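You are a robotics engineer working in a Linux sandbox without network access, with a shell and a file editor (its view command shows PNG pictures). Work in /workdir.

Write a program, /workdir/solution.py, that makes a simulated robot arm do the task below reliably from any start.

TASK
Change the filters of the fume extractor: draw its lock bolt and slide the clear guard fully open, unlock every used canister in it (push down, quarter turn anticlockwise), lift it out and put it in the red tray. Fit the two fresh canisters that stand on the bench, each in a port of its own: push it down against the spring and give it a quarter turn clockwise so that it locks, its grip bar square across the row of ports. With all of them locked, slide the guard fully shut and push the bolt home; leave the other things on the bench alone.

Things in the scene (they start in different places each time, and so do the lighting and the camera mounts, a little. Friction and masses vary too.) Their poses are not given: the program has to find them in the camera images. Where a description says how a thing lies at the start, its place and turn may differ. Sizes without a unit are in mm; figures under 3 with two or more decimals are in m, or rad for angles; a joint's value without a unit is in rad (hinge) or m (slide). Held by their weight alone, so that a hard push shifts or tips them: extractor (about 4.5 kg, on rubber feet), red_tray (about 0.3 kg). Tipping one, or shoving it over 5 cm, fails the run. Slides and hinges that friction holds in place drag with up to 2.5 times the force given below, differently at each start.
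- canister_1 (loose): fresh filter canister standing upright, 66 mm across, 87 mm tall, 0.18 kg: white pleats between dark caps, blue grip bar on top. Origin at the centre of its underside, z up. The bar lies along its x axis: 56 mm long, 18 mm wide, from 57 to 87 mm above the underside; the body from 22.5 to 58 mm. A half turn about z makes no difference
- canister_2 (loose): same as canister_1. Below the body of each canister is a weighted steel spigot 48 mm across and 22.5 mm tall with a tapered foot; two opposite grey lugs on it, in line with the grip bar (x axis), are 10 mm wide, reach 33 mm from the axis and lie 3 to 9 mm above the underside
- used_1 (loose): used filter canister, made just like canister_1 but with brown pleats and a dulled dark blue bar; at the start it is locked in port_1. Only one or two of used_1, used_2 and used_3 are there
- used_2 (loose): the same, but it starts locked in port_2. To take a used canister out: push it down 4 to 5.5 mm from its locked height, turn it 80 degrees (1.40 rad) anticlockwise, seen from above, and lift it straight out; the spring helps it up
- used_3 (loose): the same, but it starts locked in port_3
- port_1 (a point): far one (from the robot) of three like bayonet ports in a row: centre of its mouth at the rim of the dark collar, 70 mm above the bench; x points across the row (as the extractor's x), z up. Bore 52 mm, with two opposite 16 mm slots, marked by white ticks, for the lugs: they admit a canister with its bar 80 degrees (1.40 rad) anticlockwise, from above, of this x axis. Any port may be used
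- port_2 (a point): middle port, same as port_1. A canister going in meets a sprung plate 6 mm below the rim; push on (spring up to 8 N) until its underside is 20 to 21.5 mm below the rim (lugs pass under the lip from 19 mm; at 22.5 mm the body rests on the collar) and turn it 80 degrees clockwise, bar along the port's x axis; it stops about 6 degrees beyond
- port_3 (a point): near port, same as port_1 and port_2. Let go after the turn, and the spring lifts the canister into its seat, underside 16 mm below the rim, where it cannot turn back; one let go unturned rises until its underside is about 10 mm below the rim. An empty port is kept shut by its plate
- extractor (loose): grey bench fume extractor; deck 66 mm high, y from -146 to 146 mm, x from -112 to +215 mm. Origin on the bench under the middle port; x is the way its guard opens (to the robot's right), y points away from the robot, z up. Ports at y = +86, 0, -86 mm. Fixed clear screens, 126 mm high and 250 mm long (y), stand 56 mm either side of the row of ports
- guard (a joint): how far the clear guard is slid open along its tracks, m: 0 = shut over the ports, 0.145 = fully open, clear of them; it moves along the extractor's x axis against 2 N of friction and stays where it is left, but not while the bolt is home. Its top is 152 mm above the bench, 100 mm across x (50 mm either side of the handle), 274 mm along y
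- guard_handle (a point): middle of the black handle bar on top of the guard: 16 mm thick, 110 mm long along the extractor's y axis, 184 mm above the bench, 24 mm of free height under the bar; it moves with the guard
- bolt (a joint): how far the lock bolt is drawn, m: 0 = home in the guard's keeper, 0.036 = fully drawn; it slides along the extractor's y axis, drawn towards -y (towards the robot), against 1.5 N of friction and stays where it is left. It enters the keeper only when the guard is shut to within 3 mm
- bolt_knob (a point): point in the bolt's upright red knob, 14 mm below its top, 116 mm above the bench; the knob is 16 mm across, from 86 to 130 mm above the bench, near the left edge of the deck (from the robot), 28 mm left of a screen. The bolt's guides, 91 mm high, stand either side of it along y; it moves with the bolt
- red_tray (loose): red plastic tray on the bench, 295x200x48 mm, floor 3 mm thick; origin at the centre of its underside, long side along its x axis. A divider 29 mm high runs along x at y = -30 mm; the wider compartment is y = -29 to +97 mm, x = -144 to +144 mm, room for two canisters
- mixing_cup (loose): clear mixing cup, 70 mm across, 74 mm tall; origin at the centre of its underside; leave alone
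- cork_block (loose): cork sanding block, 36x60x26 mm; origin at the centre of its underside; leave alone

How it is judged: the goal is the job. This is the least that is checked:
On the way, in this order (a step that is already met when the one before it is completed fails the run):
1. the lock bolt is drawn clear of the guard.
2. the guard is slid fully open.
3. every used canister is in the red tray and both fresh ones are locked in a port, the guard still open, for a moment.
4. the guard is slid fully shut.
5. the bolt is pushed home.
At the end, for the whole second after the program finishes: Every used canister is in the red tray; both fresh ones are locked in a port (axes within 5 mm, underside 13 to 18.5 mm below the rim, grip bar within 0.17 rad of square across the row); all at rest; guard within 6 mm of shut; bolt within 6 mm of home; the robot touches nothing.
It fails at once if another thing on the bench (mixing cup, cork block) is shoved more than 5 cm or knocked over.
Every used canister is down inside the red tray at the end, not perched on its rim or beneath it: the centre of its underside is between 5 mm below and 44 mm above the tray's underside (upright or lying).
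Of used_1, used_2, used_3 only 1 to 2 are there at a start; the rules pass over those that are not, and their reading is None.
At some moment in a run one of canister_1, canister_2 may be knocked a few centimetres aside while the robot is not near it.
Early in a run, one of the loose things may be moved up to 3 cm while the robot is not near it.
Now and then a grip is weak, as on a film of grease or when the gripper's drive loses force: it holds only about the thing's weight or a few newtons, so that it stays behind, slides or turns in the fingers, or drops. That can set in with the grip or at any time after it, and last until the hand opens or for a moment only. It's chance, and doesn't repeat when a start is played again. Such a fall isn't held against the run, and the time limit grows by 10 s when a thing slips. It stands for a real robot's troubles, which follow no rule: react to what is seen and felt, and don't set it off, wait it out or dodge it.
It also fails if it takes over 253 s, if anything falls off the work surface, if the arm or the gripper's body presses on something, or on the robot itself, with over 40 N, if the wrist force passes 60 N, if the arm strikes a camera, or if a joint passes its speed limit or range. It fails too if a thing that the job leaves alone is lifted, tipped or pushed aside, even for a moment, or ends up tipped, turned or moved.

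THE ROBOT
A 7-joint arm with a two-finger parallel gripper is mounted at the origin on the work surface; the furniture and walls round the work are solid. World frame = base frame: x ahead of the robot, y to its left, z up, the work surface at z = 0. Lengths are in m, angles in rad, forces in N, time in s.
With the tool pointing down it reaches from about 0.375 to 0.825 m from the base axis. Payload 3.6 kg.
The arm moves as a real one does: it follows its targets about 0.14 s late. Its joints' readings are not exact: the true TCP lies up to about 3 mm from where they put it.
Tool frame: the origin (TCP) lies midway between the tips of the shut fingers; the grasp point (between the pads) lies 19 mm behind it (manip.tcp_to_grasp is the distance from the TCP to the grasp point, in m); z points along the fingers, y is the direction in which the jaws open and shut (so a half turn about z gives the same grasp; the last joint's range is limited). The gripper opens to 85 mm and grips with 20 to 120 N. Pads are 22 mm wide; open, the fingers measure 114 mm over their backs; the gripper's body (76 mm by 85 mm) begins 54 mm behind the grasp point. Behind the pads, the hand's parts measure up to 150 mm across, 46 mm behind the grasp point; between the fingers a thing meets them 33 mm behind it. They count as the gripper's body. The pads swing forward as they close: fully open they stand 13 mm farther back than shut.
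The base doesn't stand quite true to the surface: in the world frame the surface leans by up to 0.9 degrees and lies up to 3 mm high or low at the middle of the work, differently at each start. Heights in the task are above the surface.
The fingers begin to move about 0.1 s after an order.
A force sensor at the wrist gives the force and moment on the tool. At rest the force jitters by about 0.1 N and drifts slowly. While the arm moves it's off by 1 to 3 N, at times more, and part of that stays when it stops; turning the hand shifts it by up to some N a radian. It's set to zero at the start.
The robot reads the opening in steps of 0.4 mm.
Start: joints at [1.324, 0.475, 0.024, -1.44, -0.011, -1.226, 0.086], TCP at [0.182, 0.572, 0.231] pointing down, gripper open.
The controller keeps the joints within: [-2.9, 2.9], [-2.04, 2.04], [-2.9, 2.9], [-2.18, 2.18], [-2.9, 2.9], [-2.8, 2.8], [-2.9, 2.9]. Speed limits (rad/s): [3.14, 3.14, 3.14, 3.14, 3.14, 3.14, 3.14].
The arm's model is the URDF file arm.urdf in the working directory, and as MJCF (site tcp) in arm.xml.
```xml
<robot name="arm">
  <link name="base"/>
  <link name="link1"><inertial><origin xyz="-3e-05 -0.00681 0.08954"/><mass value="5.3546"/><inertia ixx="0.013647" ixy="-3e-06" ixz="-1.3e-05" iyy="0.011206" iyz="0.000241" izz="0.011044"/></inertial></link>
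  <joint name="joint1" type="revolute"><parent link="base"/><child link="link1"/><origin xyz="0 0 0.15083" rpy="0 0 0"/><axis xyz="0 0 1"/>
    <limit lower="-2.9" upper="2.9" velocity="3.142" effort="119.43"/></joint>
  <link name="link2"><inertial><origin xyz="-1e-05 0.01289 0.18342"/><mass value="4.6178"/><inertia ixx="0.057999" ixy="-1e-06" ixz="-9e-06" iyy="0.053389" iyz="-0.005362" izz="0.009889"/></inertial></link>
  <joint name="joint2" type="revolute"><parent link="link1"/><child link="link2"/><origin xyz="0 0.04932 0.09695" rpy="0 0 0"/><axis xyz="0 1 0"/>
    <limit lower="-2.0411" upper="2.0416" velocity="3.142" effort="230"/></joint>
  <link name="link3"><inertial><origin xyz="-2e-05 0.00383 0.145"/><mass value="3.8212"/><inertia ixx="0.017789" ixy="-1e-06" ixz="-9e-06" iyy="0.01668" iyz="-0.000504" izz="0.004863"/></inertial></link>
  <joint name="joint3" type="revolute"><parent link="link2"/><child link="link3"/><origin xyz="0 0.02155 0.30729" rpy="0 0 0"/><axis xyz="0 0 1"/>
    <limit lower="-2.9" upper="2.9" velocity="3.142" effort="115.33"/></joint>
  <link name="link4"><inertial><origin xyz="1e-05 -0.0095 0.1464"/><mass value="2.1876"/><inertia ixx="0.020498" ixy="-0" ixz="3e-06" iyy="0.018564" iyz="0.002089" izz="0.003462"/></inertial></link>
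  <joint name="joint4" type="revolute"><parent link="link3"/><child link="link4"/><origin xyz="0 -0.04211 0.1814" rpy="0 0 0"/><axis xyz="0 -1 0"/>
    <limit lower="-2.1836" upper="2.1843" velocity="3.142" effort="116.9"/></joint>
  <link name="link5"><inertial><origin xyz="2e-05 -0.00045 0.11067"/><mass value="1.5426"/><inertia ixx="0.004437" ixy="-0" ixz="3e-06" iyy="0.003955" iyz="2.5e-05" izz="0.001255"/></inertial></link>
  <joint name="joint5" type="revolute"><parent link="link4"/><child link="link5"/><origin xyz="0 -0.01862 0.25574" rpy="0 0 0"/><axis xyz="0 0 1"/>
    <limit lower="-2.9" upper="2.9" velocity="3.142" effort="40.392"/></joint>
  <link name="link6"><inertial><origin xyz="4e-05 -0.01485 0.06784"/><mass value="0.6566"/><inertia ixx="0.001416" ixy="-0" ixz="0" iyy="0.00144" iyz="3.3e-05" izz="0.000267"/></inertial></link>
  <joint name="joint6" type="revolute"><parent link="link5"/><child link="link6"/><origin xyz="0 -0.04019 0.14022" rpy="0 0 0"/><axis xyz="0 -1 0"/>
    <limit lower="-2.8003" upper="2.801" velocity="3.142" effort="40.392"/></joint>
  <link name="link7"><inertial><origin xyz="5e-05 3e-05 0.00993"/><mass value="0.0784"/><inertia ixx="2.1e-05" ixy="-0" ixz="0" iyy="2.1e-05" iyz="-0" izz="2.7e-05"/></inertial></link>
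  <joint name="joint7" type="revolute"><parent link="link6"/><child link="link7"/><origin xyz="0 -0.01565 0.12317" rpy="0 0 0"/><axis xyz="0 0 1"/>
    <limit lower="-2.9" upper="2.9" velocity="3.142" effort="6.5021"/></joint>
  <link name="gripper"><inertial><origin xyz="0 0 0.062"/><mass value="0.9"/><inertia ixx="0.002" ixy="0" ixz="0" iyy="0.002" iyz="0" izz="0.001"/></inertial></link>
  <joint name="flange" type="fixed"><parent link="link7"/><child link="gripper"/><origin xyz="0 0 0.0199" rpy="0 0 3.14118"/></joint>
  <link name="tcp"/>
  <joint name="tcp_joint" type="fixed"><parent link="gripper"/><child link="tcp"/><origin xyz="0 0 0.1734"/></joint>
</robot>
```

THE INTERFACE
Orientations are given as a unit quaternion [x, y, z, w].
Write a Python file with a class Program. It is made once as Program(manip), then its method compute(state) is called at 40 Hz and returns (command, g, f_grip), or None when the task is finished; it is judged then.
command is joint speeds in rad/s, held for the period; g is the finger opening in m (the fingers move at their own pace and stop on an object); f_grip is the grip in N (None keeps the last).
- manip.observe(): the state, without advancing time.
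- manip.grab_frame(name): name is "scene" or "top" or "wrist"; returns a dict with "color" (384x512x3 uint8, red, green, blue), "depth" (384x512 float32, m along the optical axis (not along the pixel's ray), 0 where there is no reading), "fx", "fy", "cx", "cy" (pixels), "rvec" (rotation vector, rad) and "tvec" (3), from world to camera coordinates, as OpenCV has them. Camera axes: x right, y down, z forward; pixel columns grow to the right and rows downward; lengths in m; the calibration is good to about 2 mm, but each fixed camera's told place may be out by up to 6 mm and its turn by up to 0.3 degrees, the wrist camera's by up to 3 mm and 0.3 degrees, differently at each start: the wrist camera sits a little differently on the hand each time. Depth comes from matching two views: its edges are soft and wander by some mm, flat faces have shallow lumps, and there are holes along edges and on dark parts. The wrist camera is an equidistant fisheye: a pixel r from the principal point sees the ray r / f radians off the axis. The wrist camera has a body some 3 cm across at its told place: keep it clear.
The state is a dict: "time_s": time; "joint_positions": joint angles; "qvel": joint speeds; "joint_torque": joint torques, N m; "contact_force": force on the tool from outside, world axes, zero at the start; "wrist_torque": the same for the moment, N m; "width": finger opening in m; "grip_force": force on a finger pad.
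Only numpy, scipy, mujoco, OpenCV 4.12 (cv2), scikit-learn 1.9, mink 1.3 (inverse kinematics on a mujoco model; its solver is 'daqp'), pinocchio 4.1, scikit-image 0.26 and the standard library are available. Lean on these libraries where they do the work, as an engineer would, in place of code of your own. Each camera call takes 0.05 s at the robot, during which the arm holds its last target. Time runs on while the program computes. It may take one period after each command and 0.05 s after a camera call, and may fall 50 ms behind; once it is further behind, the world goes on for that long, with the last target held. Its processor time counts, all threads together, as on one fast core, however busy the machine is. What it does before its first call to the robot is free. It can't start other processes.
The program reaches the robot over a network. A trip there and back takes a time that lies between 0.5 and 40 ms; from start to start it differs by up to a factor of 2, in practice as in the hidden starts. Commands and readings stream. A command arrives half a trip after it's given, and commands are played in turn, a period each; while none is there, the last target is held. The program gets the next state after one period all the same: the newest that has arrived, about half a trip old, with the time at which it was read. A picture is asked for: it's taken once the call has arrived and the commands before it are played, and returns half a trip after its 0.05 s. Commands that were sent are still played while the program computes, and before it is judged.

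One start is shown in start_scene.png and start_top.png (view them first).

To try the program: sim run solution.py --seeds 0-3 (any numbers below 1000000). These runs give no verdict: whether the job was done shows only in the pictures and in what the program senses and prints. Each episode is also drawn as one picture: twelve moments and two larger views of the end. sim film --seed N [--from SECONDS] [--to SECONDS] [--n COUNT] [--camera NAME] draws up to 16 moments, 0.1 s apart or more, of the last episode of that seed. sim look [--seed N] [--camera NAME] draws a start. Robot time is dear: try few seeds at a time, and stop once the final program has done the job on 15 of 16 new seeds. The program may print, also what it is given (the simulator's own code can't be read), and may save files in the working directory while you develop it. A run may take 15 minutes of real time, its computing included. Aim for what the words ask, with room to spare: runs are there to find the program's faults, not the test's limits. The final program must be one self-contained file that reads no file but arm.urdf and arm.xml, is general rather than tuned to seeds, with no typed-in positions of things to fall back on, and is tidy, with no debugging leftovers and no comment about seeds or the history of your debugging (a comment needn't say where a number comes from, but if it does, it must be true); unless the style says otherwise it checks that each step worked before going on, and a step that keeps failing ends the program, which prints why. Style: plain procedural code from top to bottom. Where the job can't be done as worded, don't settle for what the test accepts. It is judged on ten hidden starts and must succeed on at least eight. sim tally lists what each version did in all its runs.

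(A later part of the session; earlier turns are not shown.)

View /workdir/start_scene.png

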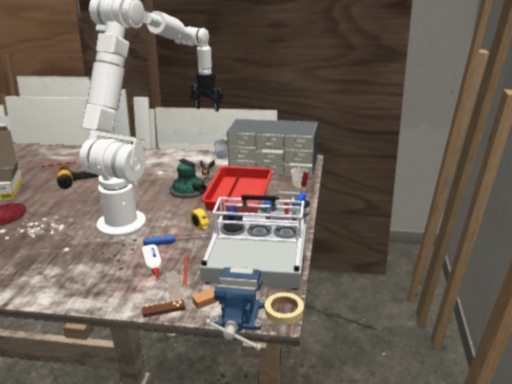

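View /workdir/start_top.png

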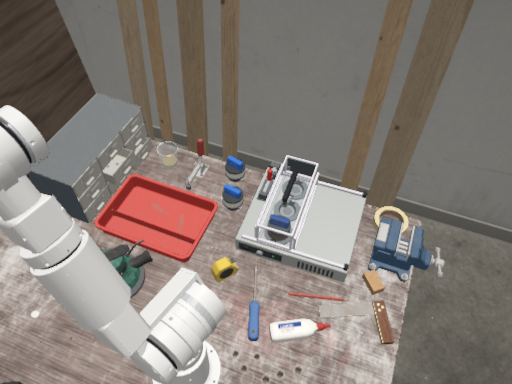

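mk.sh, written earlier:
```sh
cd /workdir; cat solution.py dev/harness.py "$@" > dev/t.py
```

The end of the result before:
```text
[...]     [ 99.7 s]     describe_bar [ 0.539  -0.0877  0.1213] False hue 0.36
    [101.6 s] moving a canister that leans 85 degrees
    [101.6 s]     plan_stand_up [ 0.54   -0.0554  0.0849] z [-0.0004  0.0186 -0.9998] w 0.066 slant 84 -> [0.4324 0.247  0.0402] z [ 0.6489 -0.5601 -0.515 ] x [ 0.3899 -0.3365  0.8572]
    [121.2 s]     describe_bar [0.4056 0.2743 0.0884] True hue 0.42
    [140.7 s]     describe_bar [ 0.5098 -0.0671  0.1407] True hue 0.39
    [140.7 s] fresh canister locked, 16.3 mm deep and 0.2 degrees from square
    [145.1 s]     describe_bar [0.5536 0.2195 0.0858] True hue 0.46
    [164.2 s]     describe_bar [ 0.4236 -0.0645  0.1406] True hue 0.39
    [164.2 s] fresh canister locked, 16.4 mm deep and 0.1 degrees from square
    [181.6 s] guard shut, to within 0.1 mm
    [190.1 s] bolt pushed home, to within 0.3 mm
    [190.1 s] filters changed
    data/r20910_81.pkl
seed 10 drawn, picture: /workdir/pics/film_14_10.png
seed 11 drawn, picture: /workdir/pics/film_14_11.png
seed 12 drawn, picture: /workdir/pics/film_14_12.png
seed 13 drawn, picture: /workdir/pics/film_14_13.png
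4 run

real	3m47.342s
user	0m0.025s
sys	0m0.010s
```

```bash
cd /workdir; python - <<'E'
import sys;sys.path.insert(0,'dev')
from v import *
ims=[]
for fn,a,b in(('r20532_66',50.5,55.5),('r20904_25',97,101),('r20908_29',55,60),('r20910_81',75.5,79.5)):
    _,L=pickle.load(open(f'data/{fn}.pkl','rb'));L=L[(L[:,0]>a)&(L[:,0]<b)]
    plot(L[:,0],[(fn+' width, grip, z-60',np.c_[L[:,13]*1e3,L[:,14],L[:,6]*1e3-60]),('F',L[:,7:10])],H=170);ims.append(cv2.imread('m.png'))
cv2.imwrite('m.png',np.vstack(ims))
E
sim film --seed 13 --from 104 --to 119 --n 12
```

View /workdir/m.png

```text
picture: /workdir/pics/part_0_13.png
```

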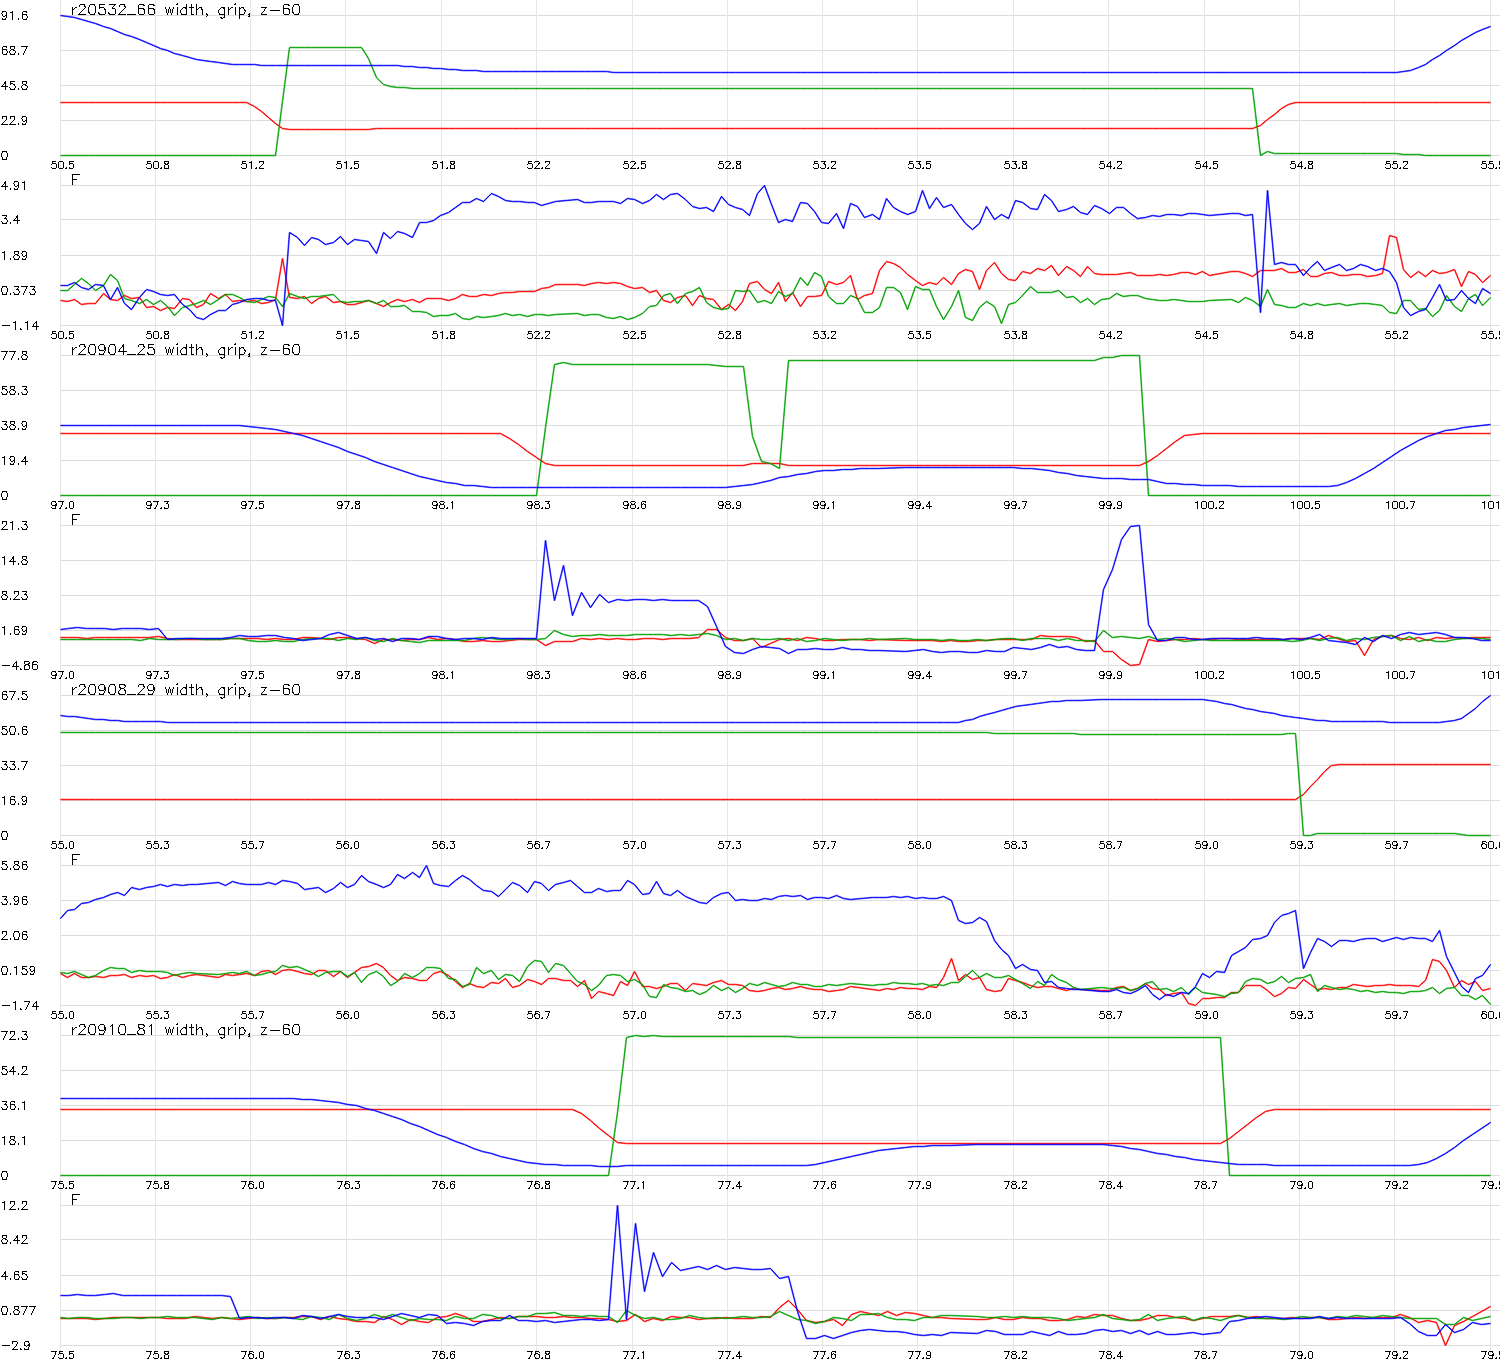

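```bash
cd /workdir; python - <<'E'
exec(open('dev/off.py').read())
m=load('solution.py')
for fn in('r20910_81','r20904_25','r20908_29','r20893_59'):
    V,L=pickle.load(open(f'data/{fn}.pkl','rb'));m.Program(types.SimpleNamespace(observe=lambda:V[-1]['state']));o=[]
    for v in V:
        if .012<v['state']['width']<.02:
            view(m,v);h=m.bar_in_hand();o.append(f"{v['t']:.0f}s:{h.top[0]*1e3:.1f},{h.top[2]*1e3:.1f},{h.pitch:.3f},g{v['state']['grip_force']:.0f}")
    print(fn,*o)
E
```

View /workdir/pics/part_0_13.png

```text
r20910_81 53s:-0.3,-21.0,0.006,g70 55s:-0.3,-21.0,-0.001,g70 56s:-0.2,-20.9,0.001,g70 59s:-0.1,-21.0,-0.004,g69 61s:-0.1,-21.0,0.005,g69 78s:0.2,-20.4,-0.002,g71 88s:0.5,-20.6,-0.008,g71 127s:0.4,-20.7,-0.000,g71 130s:0.4,-20.6,-0.002,g71 132s:0.2,-20.7,-0.001,g71 134s:0.2,-20.6,0.008,g71 135s:0.4,-20.6,-0.001,g72 137s:0.4,-20.6,0.003,g72 151s:0.3,-20.7,-0.003,g71 154s:0.4,-20.8,0.006,g71 156s:0.3,-20.8,-0.001,g71 157s:0.4,-20.8,0.001,g71 159s:0.5,-20.9,-0.002,g72 161s:0.2,-20.9,-0.002,g72
r20904_25 54s:0.1,-21.9,0.000,g71 57s:0.1,-21.9,0.000,g71 57s:-0.2,-21.9,-0.001,g70 60s:0.1,-21.9,-0.004,g70 63s:0.1,-21.9,-0.000,g70 75s:0.8,-21.9,-0.005,g71 77s:0.7,-21.8,0.003,g71 78s:0.6,-21.9,0.003,g70 81s:0.6,-21.8,0.000,g70 83s:0.7,-21.8,-0.005,g70 99s:0.9,-17.1,-0.020,g75 110s:0.9,-21.7,-0.001,g71 125s:0.9,-21.8,0.000,g70 127s:0.9,-21.9,-0.005,g70 130s:0.5,-21.8,0.002,g70 131s:0.7,-21.9,0.000,g70 132s:0.9,-21.9,-0.007,g71 134s:0.8,-21.9,0.000,g71 149s:1.3,-21.8,0.004,g71 152s:1.2,-22.0,-0.002,g71 154s:1.4,-22.0,-0.006,g71 155s:1.2,-22.0,0.002,g71 157s:1.2,-22.0,-0.001,g72 159s:1.3,-22.0,0.000,g72
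r20908_29 55s:0.9,-21.9,-0.005,g49 58s:0.9,-23.6,-0.002,g49 59s:1.0,-23.6,0.003,g49 69s:0.1,-21.6,-0.002,g71 69s:0.2,-21.7,-0.001,g71 70s:0.3,-21.7,-0.007,g70 73s:0.4,-21.7,-0.009,g70 76s:0.3,-21.7,-0.008,g70 93s:-0.4,-21.8,-0.009,g69 126s:0.6,-21.7,-0.001,g69 129s:0.8,-21.8,-0.007,g69 131s:0.7,-21.8,0.000,g69 132s:0.8,-21.7,-0.002,g69 133s:0.9,-21.8,-0.005,g70 136s:0.9,-21.8,-0.007,g70 151s:0.8,-21.8,-0.009,g69 154s:0.8,-21.9,-0.006,g69 156s:0.8,-21.9,-0.006,g69 157s:0.7,-21.9,-0.002,g69 158s:0.5,-21.9,0.003,g70 161s:0.7,-21.9,-0.002,g70
r20893_59 55s:0.9,-21.3,-0.004,g70 57s:1.0,-21.4,-0.010,g70 58s:0.8,-21.3,0.000,g70 61s:1.2,-21.5,-0.005,g69 64s:1.3,-21.4,-0.006,g69 79s:0.9,-21.1,0.000,g70 96s:1.4,-21.0,-0.010,g70 99s:1.4,-21.2,-0.001,g70 101s:1.3,-21.1,-0.005,g70 102s:1.3,-21.1,-0.007,g71 103s:1.2,-21.2,-0.005,g71 106s:1.4,-21.2,-0.008,g71 141s:0.6,-21.1,-0.005,g70 144s:0.6,-21.1,-0.003,g70 146s:0.5,-21.2,-0.004,g70 147s:0.8,-21.2,-0.003,g70 149s:0.7,-21.2,0.001,g70 151s:0.6,-21.2,-0.001,g70
```

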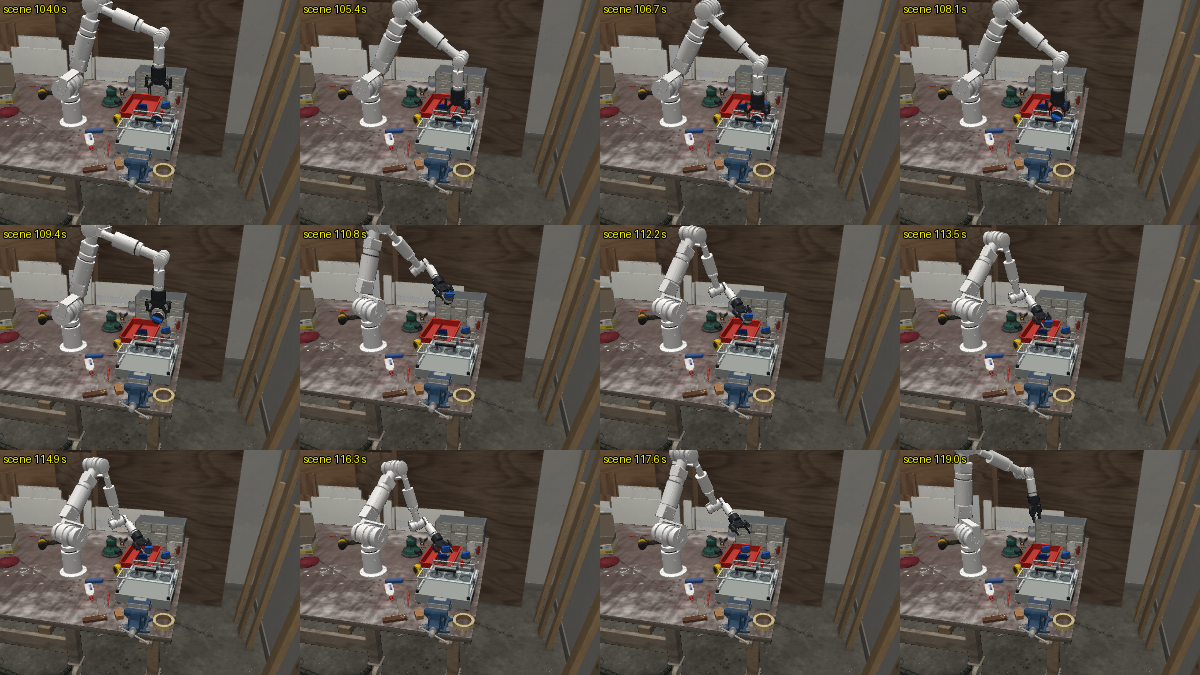

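```bash
cd /workdir; python - <<'E'
s=open('solution.py').read()
def rep(a,b,n=1):
    global s
    assert s.count(a)>=1,a
    s=s.replace(a,b)
def between(a,b,new):
    global s
    i=s.index(a);j=s.index(b,i);s=s[:i]+new+s[j:]
between('def jaws_hold','# ---------------------------------------------------------------- room','')
rep('''def grip_lost():
    return robot.state["width"] < BAR_WIDTH - 0.006

''','''def jaws_hold(width):
    return abs(robot.state["width"] - width) < 0.0045


def grip_lost():
    return robot.state["width"] < BAR_WIDTH - 0.006


def grip_sags():
    return robot.state["grip_force"] < 0.8 * GRIP_FORCE


def slip():
    """Shift (tool frame) and pitch of the bar in the jaws since it was gripped; or None."""
    held = bar_in_hand() if jaws_hold(BAR_WIDTH) else None
    return held and (held.top - robot.as_gripped.top, held.pitch - robot.as_gripped.pitch)


def holds_firm():
    """Whether the jaws press as they should and the bar has not moved in them."""
    shift, pitch = slip() or (UP, 0.0)
    return np.linalg.norm(shift) < 0.0015 and abs(pitch) < 0.04 and not grip_sags()

''')
rep(' or not jaws_hold(BAR_WIDTH):\n        return None',':\n        return None')
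rep('''BAR_WIDTH)):
        return True
    report("no hold''','''BAR_WIDTH)):
        robot.as_gripped = bar_in_hand()
        if robot.as_gripped is not None:
            return True
    report("no hold''')
rep('sits_true(bar_in_hand())','holds_firm()')
between('def lift():','# ---------------------------------------------------------------- used','''def put_back(height):
    """Lower a badly held canister to where the hand gripped it, and let go."""
    report("the canister did not come up firmly with the hand")
    near = at_height(robot.position, min(robot.position[2], height + 0.04))
    if not grip_lost() and (yield from move(near, speed=0.15, stop=harder_than(16))):
        yield from feel(-UP, max(robot.position[2] - height, 0), 4, 0.014, LEVEL)
    yield from let_go()


def lift():
    """Raise the held canister, gently at first, checking the hold.  Put it back if that fails."""
    start = robot.position[2]
    for height, speed, soft in ((start + 0.012, 0.04, LEVEL), (start + 0.026, 0.05, LEVEL),
                                (TRAVEL_HEIGHT, 0.3, STIFF)):
        free = yield from move(at_height(robot.position, height), speed=speed, soft=soft,
                               stop=harder_than(16))
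        yield from pause(0.2)
        if not (free and holds_firm()):
            yield from put_back(start)
            return False
    return True


def lower_to(position, rotation):
    """Bring a held canister down from above, stopping if it drops or meets something."""
    arrived = yield from move(position, rotation, speed=0.25,
                              stop=lambda: grip_lost() or np.linalg.norm(force()) > 15)
    if arrived:
        yield from settle()
    if grip_lost():
        report("the canister dropped from the hand")
    return arrived and not grip_lost()


def carry(underside, yaw):
    """Bring the held canister's underside to a point, allowing for any slip in the jaws."""
    yield from travel(underside, yaw)
    yield from pause(0.15)
    shift, pitch = slip() or (np.zeros(3), 0.0)
    for _ in range(2):
        rotation = pointing_down(yaw) @ turned([0, -pitch if abs(pitch) > 0.025 else 0, 0])
        position = underside + CANISTER_TOP * UP - rotation @ (shift - GRIP_DEPTH * UP)
        if not (yield from lower_to(position, rotation)):
            return False
        allowed_for = shift
        shift, pitch = slip() or (shift, pitch)
        if np.linalg.norm(shift - allowed_for) < 0.001:
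            break
    return True


def stand_up(view, canister, heights, spots):
    """Pick up a fallen or hemmed-in canister and stand it on one of the spots."""
    lean = np.degrees(np.arccos(canister.rotation[2, 2]))
    report(f"moving a canister that leans {lean:.0f} degrees to a clear spot")
    grip, position, rotation = plan_stand_up(view, canister, heights, spots)
    yield from rise(SURVEY_HEIGHT)
    if (yield from close_on(grip.position, grip.rotation, grip.width)):
        free = yield from move(robot.position + 0.03 * UP, speed=0.06, soft=LEVEL,
                               stop=harder_than(20))
        if not free or grip_sags():
            yield from put_back(grip.position[2])
            return
        yield from rise(SURVEY_HEIGHT)
        yield from swing(at_height(position, SURVEY_HEIGHT), rotation)
        if (yield from lower_to(position + 0.015 * UP, rotation)):
            yield from feel(-UP, 0.03, 4, 0.014)
    yield from let_go()


''')
rep('+ 0.06\n','+ 0.045\n')
rep('''    shift, pitch = slip() or (UP, 0.0)
    return np.linalg.norm(shift) < 0.0015 and abs(pitch) < 0.04 and not grip_sags()
''','''    moved = slip()
    return (moved is not None and np.linalg.norm(moved[0]) < 0.0015 and abs(moved[1]) < 0.04
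            and not grip_sags())
''')
rep('''    return held and (held.top - robot.as_gripped.top, held.pitch - robot.as_gripped.pitch)
''','''    if held is None:
        return None
    return held.top - robot.as_gripped.top, held.pitch - robot.as_gripped.pitch
''')
rep('''            elif holds_firm():
                yield from press_and_turn(extractor.yaw)
''','''            elif holds_firm():
                yield from press_and_turn(extractor.yaw)
            else:
                report("the canister slipped on its way into the port")
''')
# long lines
rep('''    colour, places = plan_view(view, at_height(top.mean(axis=0), np.percentile(top[:, 2], 65)), 0.04)
''','''    centre = at_height(top.mean(axis=0), np.percentile(top[:, 2], 65))
    colour, places = plan_view(view, centre, 0.04)
''')
rep('''    merit = np.minimum(room, 0.048) - 0.02 * gap(spots.T, extractor.centre) - 0.1 * abs(y - TRAY_WIDE_Y)
''','''    merit = (np.minimum(room, 0.048) - 0.02 * gap(spots.T, extractor.centre)
             - 0.1 * abs(y - TRAY_WIDE_Y))
''')
rep('''    beside_bolt = (tray.centre + place_on(extractor, KNOB_X, GUARD_SIZE[1])) / 2
    return [beside_bolt, extractor.centre, tray.centre, place_on(extractor, KNOB_X, -GUARD_SIZE[1] / 2)]
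''','''    beside_bolt = (tray.centre + place_on(extractor, KNOB_X, GUARD_SIZE[1])) / 2
    near_corner = place_on(extractor, KNOB_X, -GUARD_SIZE[1] / 2)
    return [beside_bolt, extractor.centre, tray.centre, near_corner]
''')
rep("Places to look down on: the bench beside the bolt, the ports, the tray and before them.","Places to look down on when searching for a canister, the likeliest first.")
rep('''            if clearance(heights, grip.hand, position, rotation) > 0.01 and within_reach(position, rotation):
''','''            if (clearance(heights, grip.hand, position, rotation) > 0.01
                    and within_reach(position, rotation)):
''')
rep('''            if depth_in_port(bar) > 0.006 and not (yield from press_and_turn(extractor.yaw + QUARTER_TURN)):
''','''            if in_port(bar) and not (yield from press_and_turn(extractor.yaw + QUARTER_TURN)):
''')
rep('bar is not None and depth_in_port(bar) > 0.006','bar is not None and in_port(bar)')
rep('''def inspect_tray(''','''def in_port(bar):
    return depth_in_port(bar) > 0.006


def inspect_tray(''')
rep('''        if (yield from move(robot.position, pointing_down(yaw), turn_rate=1.2, soft=LEVEL, stop=jammed)):
''','''        if (yield from move(robot.position, pointing_down(yaw), turn_rate=1.2, soft=LEVEL,
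                            stop=jammed)):
''')
rep('''            if abs(depth - LOCKED_DEPTH) < 0.0018 and abs(angle) < 0.1 and gap(bar.top, port) < 0.005:
''','''            if (abs(depth - LOCKED_DEPTH) < 0.0018 and abs(angle) < 0.1
                    and gap(bar.top, port) < 0.005):
''')
rep('"""A height map, and spots to stand a canister on: beside the bolt or, failing that, in the tray."""','"""A height map, and spots to stand a canister on: beside the bolt, then in the tray."""')
open('solution.py','w').write(s)
h=open('dev/harness.py').read()
h=h.replace("""_wrap('bar_in_hand',lambda r,a:'' if sits_true(r) else f"{r} w {robot.state['width']:.4f} g {robot.state['grip_force']:.0f}")""","""_wrap('slip',lambda r,a:'' if np.linalg.norm(r[0])<.0009 and abs(r[1])<.025 and not grip_sags() else f"{r} w {robot.state['width']:.4f} g {robot.state['grip_force']:.0f}")""")
open('dev/harness.py','w').write(h)
E
awk 'length>102{print FILENAME": "FNR": "length}' solution.py; rm data/r*; sh dev/mk.sh; time sim run dev/t.py --seeds 20-23 | grep -v describe_bar
```

```text
seed 20: ran (158.07 s, 1.12 s of it while the program computed)
  peaks (forces smoothed over 0.04 s; joint_speed as a share of its limit): {'wrist_N': 19.19, 'joint_speed': 0.7}
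  printed:
    [ 28.7 s] bolt drawn, to within 0.3 mm
    [ 42.7 s] guard open, to within 0.1 mm
    [ 68.4 s] used canister in the tray
    [ 93.8 s] fresh canister locked, 16.3 mm deep and 0.1 degrees from square
    [104.4 s]     slip (array([ 0.0001,  0.    , -0.0001]), np.float64(0.0033631987461718977)) w 0.0174 g 39
    [104.4 s] the canister did not come up firmly with the hand
    [130.2 s] fresh canister locked, 16.3 mm deep and 0.1 degrees from square
    [148.1 s] guard shut, to within 0.5 mm
    [156.7 s] bolt pushed home, to within 0.2 mm
    [156.7 s] filters changed
    data/r21171_16.pkl
seed 21: ran (158.67 s, 1.12 s of it while the program computed)
  peaks (forces smoothed over 0.04 s; joint_speed as a share of its limit): {'wrist_N': 20.71, 'joint_speed': 0.69}
  printed:
    [ 28.6 s] bolt drawn, to within 0.0 mm
    [ 42.4 s] guard open, to within 0.3 mm
    [ 68.6 s] used canister in the tray
    [ 80.1 s]     slip (array([-0.0007, -0.    ,  0.0106]), np.float64(0.0018121647162060413)) w 0.0177 g 5
    [ 80.1 s] the canister did not come up firmly with the hand
    [105.6 s] fresh canister locked, 16.3 mm deep and 0.2 degrees from square
    [129.5 s] fresh canister locked, 16.3 mm deep and 0.0 degrees from square
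    [147.6 s] guard shut, to within 0.4 mm
    [157.3 s] bolt pushed home, to within 1.0 mm
    [157.3 s] filters changed
    data/r21175_20.pkl
seed 22: ran (167.62 s, 1.32 s of it while the program computed)
  peaks (forces smoothed over 0.04 s; joint_speed as a share of its limit): {'wrist_N': 19.8, 'joint_speed': 0.71}
  printed:
    [ 29.0 s] bolt drawn, to within 0.0 mm
    [ 43.6 s] guard open, to within 0.2 mm
    [ 68.1 s] used canister in the tray
    [ 89.1 s] used canister in the tray
    [115.1 s] fresh canister locked, 16.3 mm deep and 0.2 degrees from square
    [139.8 s] fresh canister locked, 16.3 mm deep and 0.1 degrees from square
    [157.3 s] guard shut, to within 0.0 mm
    [166.3 s] bolt pushed home, to within 0.3 mm
    [166.3 s] filters changed
    data/r21187_91.pkl
seed 23: ran (177.14 s, 1.36 s of it while the program computed)
  peaks (forces smoothed over 0.04 s; joint_speed as a share of its limit): {'wrist_N': 17.86, 'joint_speed': 0.7}
  printed:
    [ 28.3 s] bolt drawn, to within 0.1 mm
    [ 42.5 s] guard open, to within 0.2 mm
    [ 54.3 s]     slip (array([-0.0002,  0.    , -0.0047]), np.float64(0.004066199238535198)) w 0.0177 g 12
    [ 54.3 s] the canister slipped or stuck in its port
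    [ 76.3 s] used canister in the tray
    [ 97.7 s] used canister in the tray
    [123.8 s] fresh canister locked, 16.3 mm deep and -0.1 degrees from square
    [149.4 s] fresh canister locked, 16.4 mm deep and -0.2 degrees from square
    [167.2 s] guard shut, to within 0.2 mm
    [175.8 s] bolt pushed home, to within 0.0 mm
    [175.8 s] filters changed
    data/r21205_34.pkl
seed 20 drawn, picture: /workdir/pics/film_18_20.png
seed 21 drawn, picture: /workdir/pics/film_18_21.png
seed 22 drawn, picture: /workdir/pics/film_18_22.png
seed 23 drawn, picture: /workdir/pics/film_18_23.png
4 run

real	3m30.108s
user	0m0.030s
sys	0m0.008s
```

```bash
cd /workdir; python - <<'E'
import ast,re
s=open('solution.py').read();t=ast.parse(s)
names=[n.name for n in t.body if isinstance(n,ast.FunctionDef)]+[x.id for n in t.body if isinstance(n,ast.Assign) for x in ast.walk(n.targets[0]) if isinstance(x,ast.Name)]
print('unused:',[n for n in names if len(re.findall(r'\b'+n+r'\b',s))<2])
E
wc -l solution.py; sed -n '/^# -* room for the hand/,/^# -* measuring/p;/^# -* checking on/,$p' solution.py
```

```text
unused: ['ALL_WAYS']
1091 solution.py
# ---------------------------------------------------------------- room for the hand

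def map_cells(points):
    cells = np.round(points[:, :2] / CELL).astype(int) + MAP_CELLS // 2
    return tuple(np.clip(cells, 0, MAP_CELLS - 1).T)


def height_map(view, canister=None):
    """Greatest height in every cell (-inf where unseen), leaving out the hand and a canister."""
    left_out = ndimage.binary_dilation(view.height > TRAVEL_HEIGHT - 0.012, iterations=7)
    if canister is not None:
        local = (view.points.reshape(-1, 3) - canister.underside) @ canister.rotation
        own = np.minimum(distance_to_bar(local), distance_to_body(local)) < 0.004
        left_out |= ndimage.binary_dilation(own.reshape(left_out.shape), iterations=4)
    points = view.points[~left_out & (view.height > -0.02)]
    heights = np.full((MAP_CELLS, MAP_CELLS), -np.inf)
    np.maximum.at(heights, map_cells(points), points[:, 2])
    return heights


def free_spots(heights):
    """Points on the bench or the tray's floor, and the radius of bare level ground round each."""
    bare = ndimage.binary_closing(abs(heights) < 0.012) & (heights < 0.012)
    room = ndimage.distance_transform_edt(bare) * CELL
    cells = np.nonzero((room > BODY_RADIUS + 0.004) & np.isfinite(heights))
    return np.c_[(np.transpose(cells) - MAP_CELLS // 2) * CELL, heights[cells]], room[cells]


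def pad_setback(width):
    """How far the fingertips stand behind the TCP at an opening."""
    return 0.013 * (width / JAWS_WIDE) ** 2


def hand_points(width):
    """Points in the tool frame that fill the hand as it closes on a thing of the given width."""
    inner, tip = width / 2 + 2 * PLAY, pad_setback(width)
    boxes = [(0.011, width / 2, inner + 0.015, tip, 0.060),      # fingers
             (0.020, 0.010, inner + 0.036, tip + 0.047, 0.075),  # links
             (0.020, 0.0, 0.075, 0.075, 0.110),                  # knuckles
             (0.038, 0.0, 0.043, 0.073, 0.170),                  # body
             (0.055, 0.0, 0.055, 0.170, 0.370)]                  # wrist
    points = [robot.eye_on_tool + list(product(np.linspace(-0.025, 0.025, 6), repeat=3))]
    for half_x, y_from, y_to, front, back in boxes:
        grid = np.array(list(product(np.linspace(-half_x, half_x, 7), np.linspace(y_from, y_to, 8),
                                     np.linspace(-back, -front, 8))))
        points += [grid, grid * [1, -1, 1]]
    return np.vstack(points)


def clearance(heights, hand, position, rotation):
    """Least height of the hand over what is beneath it, at a pose and on the way in to it."""
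    points = np.vstack([position + (hand - back * UP) @ rotation.T for back in (0.0, 0.02, 0.05)])
    return np.min(points[:, 2] - np.maximum(heights[map_cells(points)], 0.0))


def within_reach(position, rotation):
    """Whether the arm can come in to a tool pose, away from the wrist's limits and singularity."""
    if abs(bearing(rotation[:, 0]) - bearing(position)) > 2.3:
        return False
    joints = mink.Configuration(robot.model, robot.joints.q)
    return all(solve_joints(joints, point, rotation, steps) < 0.002 and joints.q[5] < -0.3
               for point, steps in ((position - 0.04 * rotation[:, 2], 70), (position, 10)))


def list_grips(canister, heights):
    """Slanting grips that have room, best first: across the bar, on its ends, or on the body."""
    along, across, axis = canister.rotation.T
    level = np.cross(axis, UP) / max(np.linalg.norm(np.cross(axis, UP)), 1e-6)
    on_bar, on_body = np.radians(np.arange(-60, 61, 12)), np.radians([72, 78, 84, 90])
    kinds = [(across, BAR_WIDTH, BAR_MIDDLE + 0.001, 0.005, on_bar),
             (along, BAR_LENGTH, BAR_MIDDLE + 0.001, 0.005, on_bar)]
    kinds += [(turned(roll * axis) @ level, 2 * BODY_RADIUS, BODY_MIDDLE, 0.010, on_body)
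              for roll in (0.0, -0.3, 0.3) if axis[2] < 0.8]
    grips = []
    for jaw, width, height, overlap, slants in kinds:
        hand = hand_points(width)
        for slant, side in product(slants, (1, -1)):
            ahead = -turned(slant * jaw) @ axis
            rotation = np.column_stack([np.cross(side * jaw, ahead), side * jaw, ahead])
            position = canister.underside + height * axis + (pad_setback(width) + overlap) * ahead
            tilt, room = np.arccos(min(-ahead[2], 1.0)), clearance(heights, hand, position, rotation)
            if tilt < 1.0 and room > -0.004:
                grips.append(SimpleNamespace(
                    position=position, rotation=rotation, width=width, slant=slant, hand=hand,
                    cost=tilt + 0.8 * abs(slant) + 5 * width + 100 * max(0.008 - room, 0)))
    return sorted(grips, key=lambda grip: grip.cost)


def plan_set_down(canister, grip, heights, spots):
    """A tool pose that stands the gripped canister on one of the spots, or None.

    To spare the hand a steep tilt the canister may be left leaning; its weighted spigot rights it.
    """
    lean = np.clip(abs(grip.slant) - np.radians(45), 0.0, np.radians(25))
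    jaw = np.cross(canister.rotation[:, 2], -grip.rotation[:, 2])
    righting = canister.rotation.T @ turned(-lean * jaw / max(np.linalg.norm(jaw), 1e-6))
    for spot in spots:
        rotations = [turned(yaw * UP) @ righting for yaw in np.radians(np.arange(0, 360, 15))]
        for turn in sorted(rotations, key=lambda turn: -(turn @ grip.rotation)[0, 0]):
            position = (spot + SPIGOT_RADIUS * np.sin(lean) * UP
                        + turn @ (grip.position - canister.underside))
            rotation = turn @ grip.rotation
            if (clearance(heights, grip.hand, position, rotation) > 0.01
                    and within_reach(position, rotation)):
                return position, rotation
    return None


def plan_stand_up(view, canister, heights, spots):
    """A grip on a canister where it lies, and the tool pose that then stands it up."""
    heights = np.where(np.isfinite(heights), heights, robot.overview)
    for grip in list_grips(canister, height_map(view, canister)):
        if within_reach(grip.position, grip.rotation):
            goal = plan_set_down(canister, grip, heights, spots)
            if goal is not None:
                return grip, *goal
    raise Failure("there is no room to pick a canister up where it lies and stand it up")


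# ---------------------------------------------------------------- measuring the extractor
# ---------------------------------------------------------------- checking on canisters

def look_at_bar(near, yaw):
    """A picture from straight above the blue patch near a point, and that patch or None."""
    for _ in range(TRIES):
        view = yield from look_down_on(near, yaw)
        patch = patch_near(view, near)
        if patch is None or gap(patch.middle, view.eye) < 0.01:
            break
        near = patch.middle
    return view, patch


def inspect_port(extractor, y):
    """Centre of the mouth of the port at y, and the upright bar over it or None."""
    for first_look in (True, False):
        port = place_on(extractor, 0, y, RIM)
        view, patch = yield from look_at_bar(port, extractor.yaw + QUARTER_TURN / 2)
        if patch is not None:
            bar = describe_bar(view, patch)
            return port, bar if bar.upright else None
        collar = find_collar(view, port)
        if collar is not None:
            extractor.centre = extractor.centre + collar - port
            return collar, None
        if first_look:
            yield from measure_extractor(extractor)
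    return port, None


def bar_angle(extractor, bar):
    """How far a bar is turned anticlockwise from its locked position."""
    return nearest_half_turn(bar.yaw - extractor.yaw, QUARTER_TURN / 2)


def depth_in_port(bar):
    """How far the underside of the canister with this bar is below the ports' rim."""
    return RIM + CANISTER_TOP - bar.top[2]


def in_port(bar):
    return depth_in_port(bar) > 0.006


def inspect_tray(extractor, tray):
    """Update the tray's pose, the bars of the canisters down in it and its free spots."""
    for _ in range(TRIES):
        view = yield from look_down_on(tray.centre, extractor.yaw + np.pi / 2, SURVEY_HEIGHT)
        vars(tray).update(vars(find_tray(view)))
        if gap(tray.centre, view.eye) < 0.05:
            break

    def inside(point):
        x, y = seen_from(tray, point)
        return abs(x) < TRAY_LENGTH / 2 and abs(y) < TRAY_WIDTH / 2

    tray.bars = []
    for patch in blue_patches(view):
        canister = fit_canister(view, patch) if inside(patch.middle) else None
        if canister and inside(canister.underside) and canister.underside[2] < TRAY_RIM - 0.01:
            tray.bars.append(patch.middle)

    tray.heights = height_map(view)
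    spots, room = free_spots(tray.heights)
    x, y = seen_from(tray, spots)
    wide = (abs(x) < TRAY_LENGTH / 2 - 0.05) & (abs(y - TRAY_WIDE_Y) < 0.015)
    merit = (np.minimum(room, 0.048) - 0.02 * gap(spots.T, extractor.centre)
             - 0.1 * abs(y - TRAY_WIDE_Y))
    tray.spots = spots[wide][np.argsort(-merit[wide])][:200:20]


def search_places(extractor, tray):
    """Places to look down on when searching for a canister, the likeliest first."""
    beside_bolt = (tray.centre + place_on(extractor, KNOB_X, GUARD_SIZE[1])) / 2
    near_corner = place_on(extractor, KNOB_X, -GUARD_SIZE[1] / 2)
    return [beside_bolt, extractor.centre, tray.centre, near_corner]


def find_canister(extractor, places, wanted):
    """Look from each place for a canister whose patch is wanted: picture, patch and pose."""
    yaw = extractor.yaw + np.pi / 2
    for place in places:
        patches = blue_patches((yield from look_down_on(place, yaw, SURVEY_HEIGHT)))
        for guess in sorted(filter(wanted, patches), key=lambda patch: gap(patch.middle, place)):
            if seen_from(extractor, guess.middle)[0] > GUARD_TRAVEL:
                continue
            view, patch = yield from look_at_bar(guess.middle, yaw)
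            canister = fit_canister(view, patch) if patch is not None and wanted(patch) else None
            if canister is not None:
                return view, patch, canister
    raise Failure("a canister is nowhere to be seen")


def apart_from(patch, points):
    return all(gap(patch.middle, point) > 0.025 for point in points)


# ---------------------------------------------------------------- handling canisters

def jaws_hold(width):
    return abs(robot.state["width"] - width) < 0.0045


def grip_lost():
    return robot.state["width"] < BAR_WIDTH - 0.006


def grip_sags():
    return robot.state["grip_force"] < 0.8 * GRIP_FORCE


def slip():
    """Shift (tool frame) and pitch of the bar in the jaws since it was gripped; or None."""
    held = bar_in_hand() if jaws_hold(BAR_WIDTH) else None
    if held is None:
        return None
    return held.top - robot.as_gripped.top, held.pitch - robot.as_gripped.pitch


def holds_firm():
    """Whether the jaws press as they should and the bar has not moved in them."""
    moved = slip()
    return (moved is not None and np.linalg.norm(moved[0]) < 0.0015 and abs(moved[1]) < 0.04
            and not grip_sags())


def let_go():
    yield from set_jaws(np.clip(robot.state["width"] + 4 * PLAY, JAWS_AJAR, JAWS_WIDE))
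    yield from move(robot.position - 0.035 * robot.rotation[:, 2])
    yield from rise()


def close_on(position, rotation, width):
    """Come in along the fingers and grip a thing of the given width.  True if the jaws hold it."""
    robot.opening = width + 4 * PLAY
    before = position - 0.035 * rotation[:, 2]
    yield from rise()
    yield from swing(at_height(before, max(robot.position[2], TRAVEL_HEIGHT)), rotation)
    yield from move(before)
    yield from settle()
    if not (yield from move(position, speed=0.07, stop=harder_than(10))):
        return False
    yield from set_jaws(0.0, soft=LEVEL)
    return jaws_hold(width)


def take_hold(bar, yaw):
    """Grip an upright canister by its bar.  If that fails, let go and return False."""
    if (yield from close_on(bar.top - GRIP_DEPTH * UP, pointing_down(yaw), BAR_WIDTH)):
        robot.as_gripped = bar_in_hand()
        if robot.as_gripped is not None:
            return True
    report("no hold on the canister")
    yield from let_go()
    return False


def press_and_turn(yaw):
    """Push the held canister down against its port's spring and turn it.  True if all went well."""
    depth = RIM - TURNING_DEPTH + CANISTER_TOP - GRIP_DEPTH
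    pressed = yield from move(at_height(robot.position, depth), speed=0.015, soft=LEVEL,
                              stop=harder_than(20))
    yield from pause(0.3, LEVEL)
    if pressed and holds_firm():
        twist = robot.state["wrist_torque"][2]

        def jammed():
            return (abs(robot.state["wrist_torque"][2] - twist) > 0.8 or np.linalg.norm(force()) > 25
                    or not jaws_hold(BAR_WIDTH))

        if (yield from move(robot.position, pointing_down(yaw), turn_rate=1.2, soft=LEVEL,
                            stop=jammed)):
            yield from pause(0.35, LEVEL)
            if holds_firm():
                return True
    report("the canister slipped or stuck in its port")
    return False


def put_back(height):
    """Lower a badly held canister to where the hand gripped it, and let go."""
    report("the canister did not come up firmly with the hand")
    near = at_height(robot.position, min(robot.position[2], height + 0.04))
    if not grip_lost() and (yield from move(near, speed=0.15, stop=harder_than(16))):
        yield from feel(-UP, max(robot.position[2] - height, 0), 4, 0.014, LEVEL)
    yield from let_go()


def lift():
    """Raise the held canister, gently at first, checking the hold.  Put it back if that fails."""
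    start = robot.position[2]
    for height, speed, soft in ((start + 0.012, 0.04, LEVEL), (start + 0.026, 0.05, LEVEL),
                                (TRAVEL_HEIGHT, 0.3, STIFF)):
        free = yield from move(at_height(robot.position, height), speed=speed, soft=soft,
                               stop=harder_than(16))
        yield from pause(0.2)
        if not (free and holds_firm()):
            yield from put_back(start)
            return False
    return True


def lower_to(position, rotation):
    """Bring a held canister down from above, stopping if it drops or meets something."""
    arrived = yield from move(position, rotation, speed=0.25,
                              stop=lambda: grip_lost() or np.linalg.norm(force()) > 15)
    if arrived:
        yield from settle()
    if grip_lost():
        report("the canister dropped from the hand")
    return arrived and not grip_lost()


def carry(underside, yaw):
    """Bring the held canister's underside to a point, allowing for any slip in the jaws."""
    yield from travel(underside, yaw)
    yield from pause(0.15)
    shift, pitch = slip() or (np.zeros(3), 0.0)
    for _ in range(2):
        rotation = pointing_down(yaw) @ turned([0, -pitch if abs(pitch) > 0.025 else 0, 0])
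        position = underside + CANISTER_TOP * UP - rotation @ (shift - GRIP_DEPTH * UP)
        if not (yield from lower_to(position, rotation)):
            return False
        allowed_for = shift
        shift, pitch = slip() or (shift, pitch)
        if np.linalg.norm(shift - allowed_for) < 0.001:
            break
    return True


def stand_up(view, canister, heights, spots):
    """Pick up a fallen or hemmed-in canister and stand it on one of the spots."""
    lean = np.degrees(np.arccos(canister.rotation[2, 2]))
    report(f"moving a canister that leans {lean:.0f} degrees to a clear spot")
    grip, position, rotation = plan_stand_up(view, canister, heights, spots)
    yield from rise(SURVEY_HEIGHT)
    if (yield from close_on(grip.position, grip.rotation, grip.width)):
        free = yield from move(robot.position + 0.03 * UP, speed=0.06, soft=LEVEL,
                               stop=harder_than(20))
        if not free or grip_sags():
            yield from put_back(grip.position[2])
            return
        yield from rise(SURVEY_HEIGHT)
        yield from swing(at_height(position, SURVEY_HEIGHT), rotation)
        if (yield from lower_to(position + 0.015 * UP, rotation)):
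            yield from feel(-UP, 0.03, 4, 0.014)
    yield from let_go()


# ---------------------------------------------------------------- used canisters out

def find_used(extractor):
    """The y of every port with a canister in it, and the hue that parts used from fresh bars."""
    view = yield from look_down_on(extractor.centre, extractor.yaw)
    patches = {y: patch_near(view, place_on(extractor, 0, y)) for y in PORT_Y}
    hues = {y: patch.hue for y, patch in patches.items() if patch is not None}
    if not hues:
        raise Failure("no used canister is to be seen")
    return list(hues), np.mean(list(hues.values())) + 0.045


def remove_used(extractor, tray, y, still_in_ports, hue_limit):
    """Unlock the used canister in the port at y and put it in the tray."""
    wanted_in_tray = len(tray.bars) + 1
    for _ in range(TRIES + 1):
        if len(tray.spots) == 0:
            raise Failure("there is no room in the tray")
        _, bar = yield from inspect_port(extractor, y)
        if bar is None:
            leave = tray.bars + [place_on(extractor, 0, other) for other in still_in_ports]
            view, _, canister = yield from find_canister(
                extractor, search_places(extractor, tray),
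                lambda patch: patch.hue < hue_limit and apart_from(patch, leave))
            yield from stand_up(view, canister, tray.heights, tray.spots)
        else:
            if not (yield from take_hold(bar, extractor.yaw + bar_angle(extractor, bar))):
                continue
            if in_port(bar) and not (yield from press_and_turn(extractor.yaw + QUARTER_TURN)):
                yield from let_go()
                continue
            if not (yield from lift()):
                continue
            if (yield from carry(tray.spots[0] + 0.007 * UP, extractor.yaw + np.pi / 2)):
                yield from feel(-UP, 0.018, 4, 0.015)
            yield from let_go()
        yield from inspect_tray(extractor, tray)
        if len(tray.bars) >= wanted_in_tray:
            report("used canister in the tray")
            return
    raise Failure("a used canister cannot be got into the tray")


# ---------------------------------------------------------------- fresh canisters in

def find_standing_room(extractor, tray):
    """A height map, and spots to stand a canister on: beside the bolt, then in the tray."""
    place = search_places(extractor, tray)[0]
    heights = height_map((yield from look_down_on(place, extractor.yaw + np.pi / 2, SURVEY_HEIGHT)))
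    spots, room = free_spots(heights)
    distance = gap(spots.T, place)
    order = np.argsort(0.1 * distance - np.minimum(room, 0.06))
    order = order[distance[order] < 0.11][:200:20]
    return np.maximum(heights, tray.heights), np.vstack([spots[order], tray.spots])


def fetch_fresh(extractor, tray, places, wanted):
    """Find a fresh canister, stand it up in the clear if need be, and lift it by its bar."""
    for _ in range(TRIES + 1):
        view, patch, canister = yield from find_canister(extractor, places, wanted)
        bar = describe_bar(view, patch)
        yaw = nearest_half_turn(bar.yaw, extractor.yaw + QUARTER_TURN)
        room = clearance(height_map(view, canister), hand_points(BAR_WIDTH),
                         bar.top - GRIP_DEPTH * UP, pointing_down(yaw))
        if bar.upright and room > 0:
            if (yield from take_hold(bar, yaw)) and (yield from lift()):
                return
            places = [bar.top] + places
        else:
            yield from stand_up(view, canister, *(yield from find_standing_room(extractor, tray)))
            places = [robot.position] + places
    raise Failure("a fresh canister cannot be picked up")


def fit_fresh(extractor, tray, y, already_fitted, hue_limit):
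    """Lock a fresh canister in the port at y."""
    leave = tray.bars + [place_on(extractor, 0, other) for other in already_fitted]
    places = search_places(extractor, tray)
    for _ in range(TRIES + 2):
        port, bar = yield from inspect_port(extractor, y)
        if bar is not None and in_port(bar):
            depth, angle = depth_in_port(bar), bar_angle(extractor, bar)
            if (abs(depth - LOCKED_DEPTH) < 0.0018 and abs(angle) < 0.1
                    and gap(bar.top, port) < 0.005):
                report(f"fresh canister locked, {depth * 1000:.1f} mm deep and "
                       f"{np.degrees(angle):.1f} degrees from square")
                return
            if (yield from take_hold(bar, extractor.yaw + angle)):
                yield from press_and_turn(extractor.yaw)
                yield from let_go()
            continue
        yield from fetch_fresh(extractor, tray, places,
                               lambda patch: patch.hue > hue_limit and apart_from(patch, leave))
        if (yield from carry(port + 0.005 * UP, extractor.yaw + QUARTER_TURN)):
            if (yield from feel(-UP, 0.017, 12, 0.015, LEVEL)):
                report("the canister did not enter the port")
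            elif holds_firm():
                yield from press_and_turn(extractor.yaw)
            else:
                report("the canister slipped on its way into the port")
        yield from let_go()
        places = [extractor.centre] + search_places(extractor, tray)
    raise Failure("a fresh canister cannot be locked")


# ---------------------------------------------------------------- the job

def job():
    extractor, tray = yield from survey()
    bolt_home = extractor.knob_y
    yield from set_bolt(extractor, bolt_home - BOLT_TRAVEL, "drawn")
    yield from set_guard(extractor, GUARD_TRAVEL, "open")

    used_ports, hue_limit = yield from find_used(extractor)
    yield from inspect_tray(extractor, tray)
    for k, y in enumerate(used_ports):
        yield from remove_used(extractor, tray, y, used_ports[k + 1:], hue_limit)

    fresh_ports = PORT_Y[1:]
    for k, y in enumerate(fresh_ports):
        yield from fit_fresh(extractor, tray, y, fresh_ports[:k], hue_limit)

    yield from measure_extractor(extractor)
    yield from set_guard(extractor, 0.0, "shut")
    yield from set_bolt(extractor, bolt_home, "pushed home")
    report("filters changed")


class Program:
    def __init__(self, manip):
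        model = mujoco.MjModel.from_xml_path("arm.xml")
        robot.manip, robot.model, robot.data = manip, model, mujoco.MjData(model)
        robot.joints = mink.Configuration(model)
        robot.tool_task = mink.FrameTask("tcp", "site", position_cost=1.0, orientation_cost=0.5)
        robot.elbow_task = mink.PostureTask(model, cost=[0, 0, 0.01, 0, 0, 0, 0])
        robot.elbow_task.set_target(np.zeros(7))
        # A period has two solver steps, so the joints run at up to twice this speed limit.
        robot.limits = [mink.ConfigurationLimit(model, min_distance_from_limits=0.03),
                        mink.VelocityLimit(model, {f"joint{k}": 1.2 for k in range(1, 8)})]
        robot.tilt, robot.origin = np.eye(3), np.zeros(3)
        robot.tare, robot.eye_error = np.zeros(3), np.zeros(3)
        robot.opening, robot.grip = JAWS_WIDE, GRIP_FORCE
        robot.state = manip.observe()
        take_readings_as_target()
        self.steps = job()

    def compute(self, state):
        robot.state = state
        try:
            return next(self.steps, None)
        except Failure as failure:
            report(f"giving up: {failure}")
            return None
```

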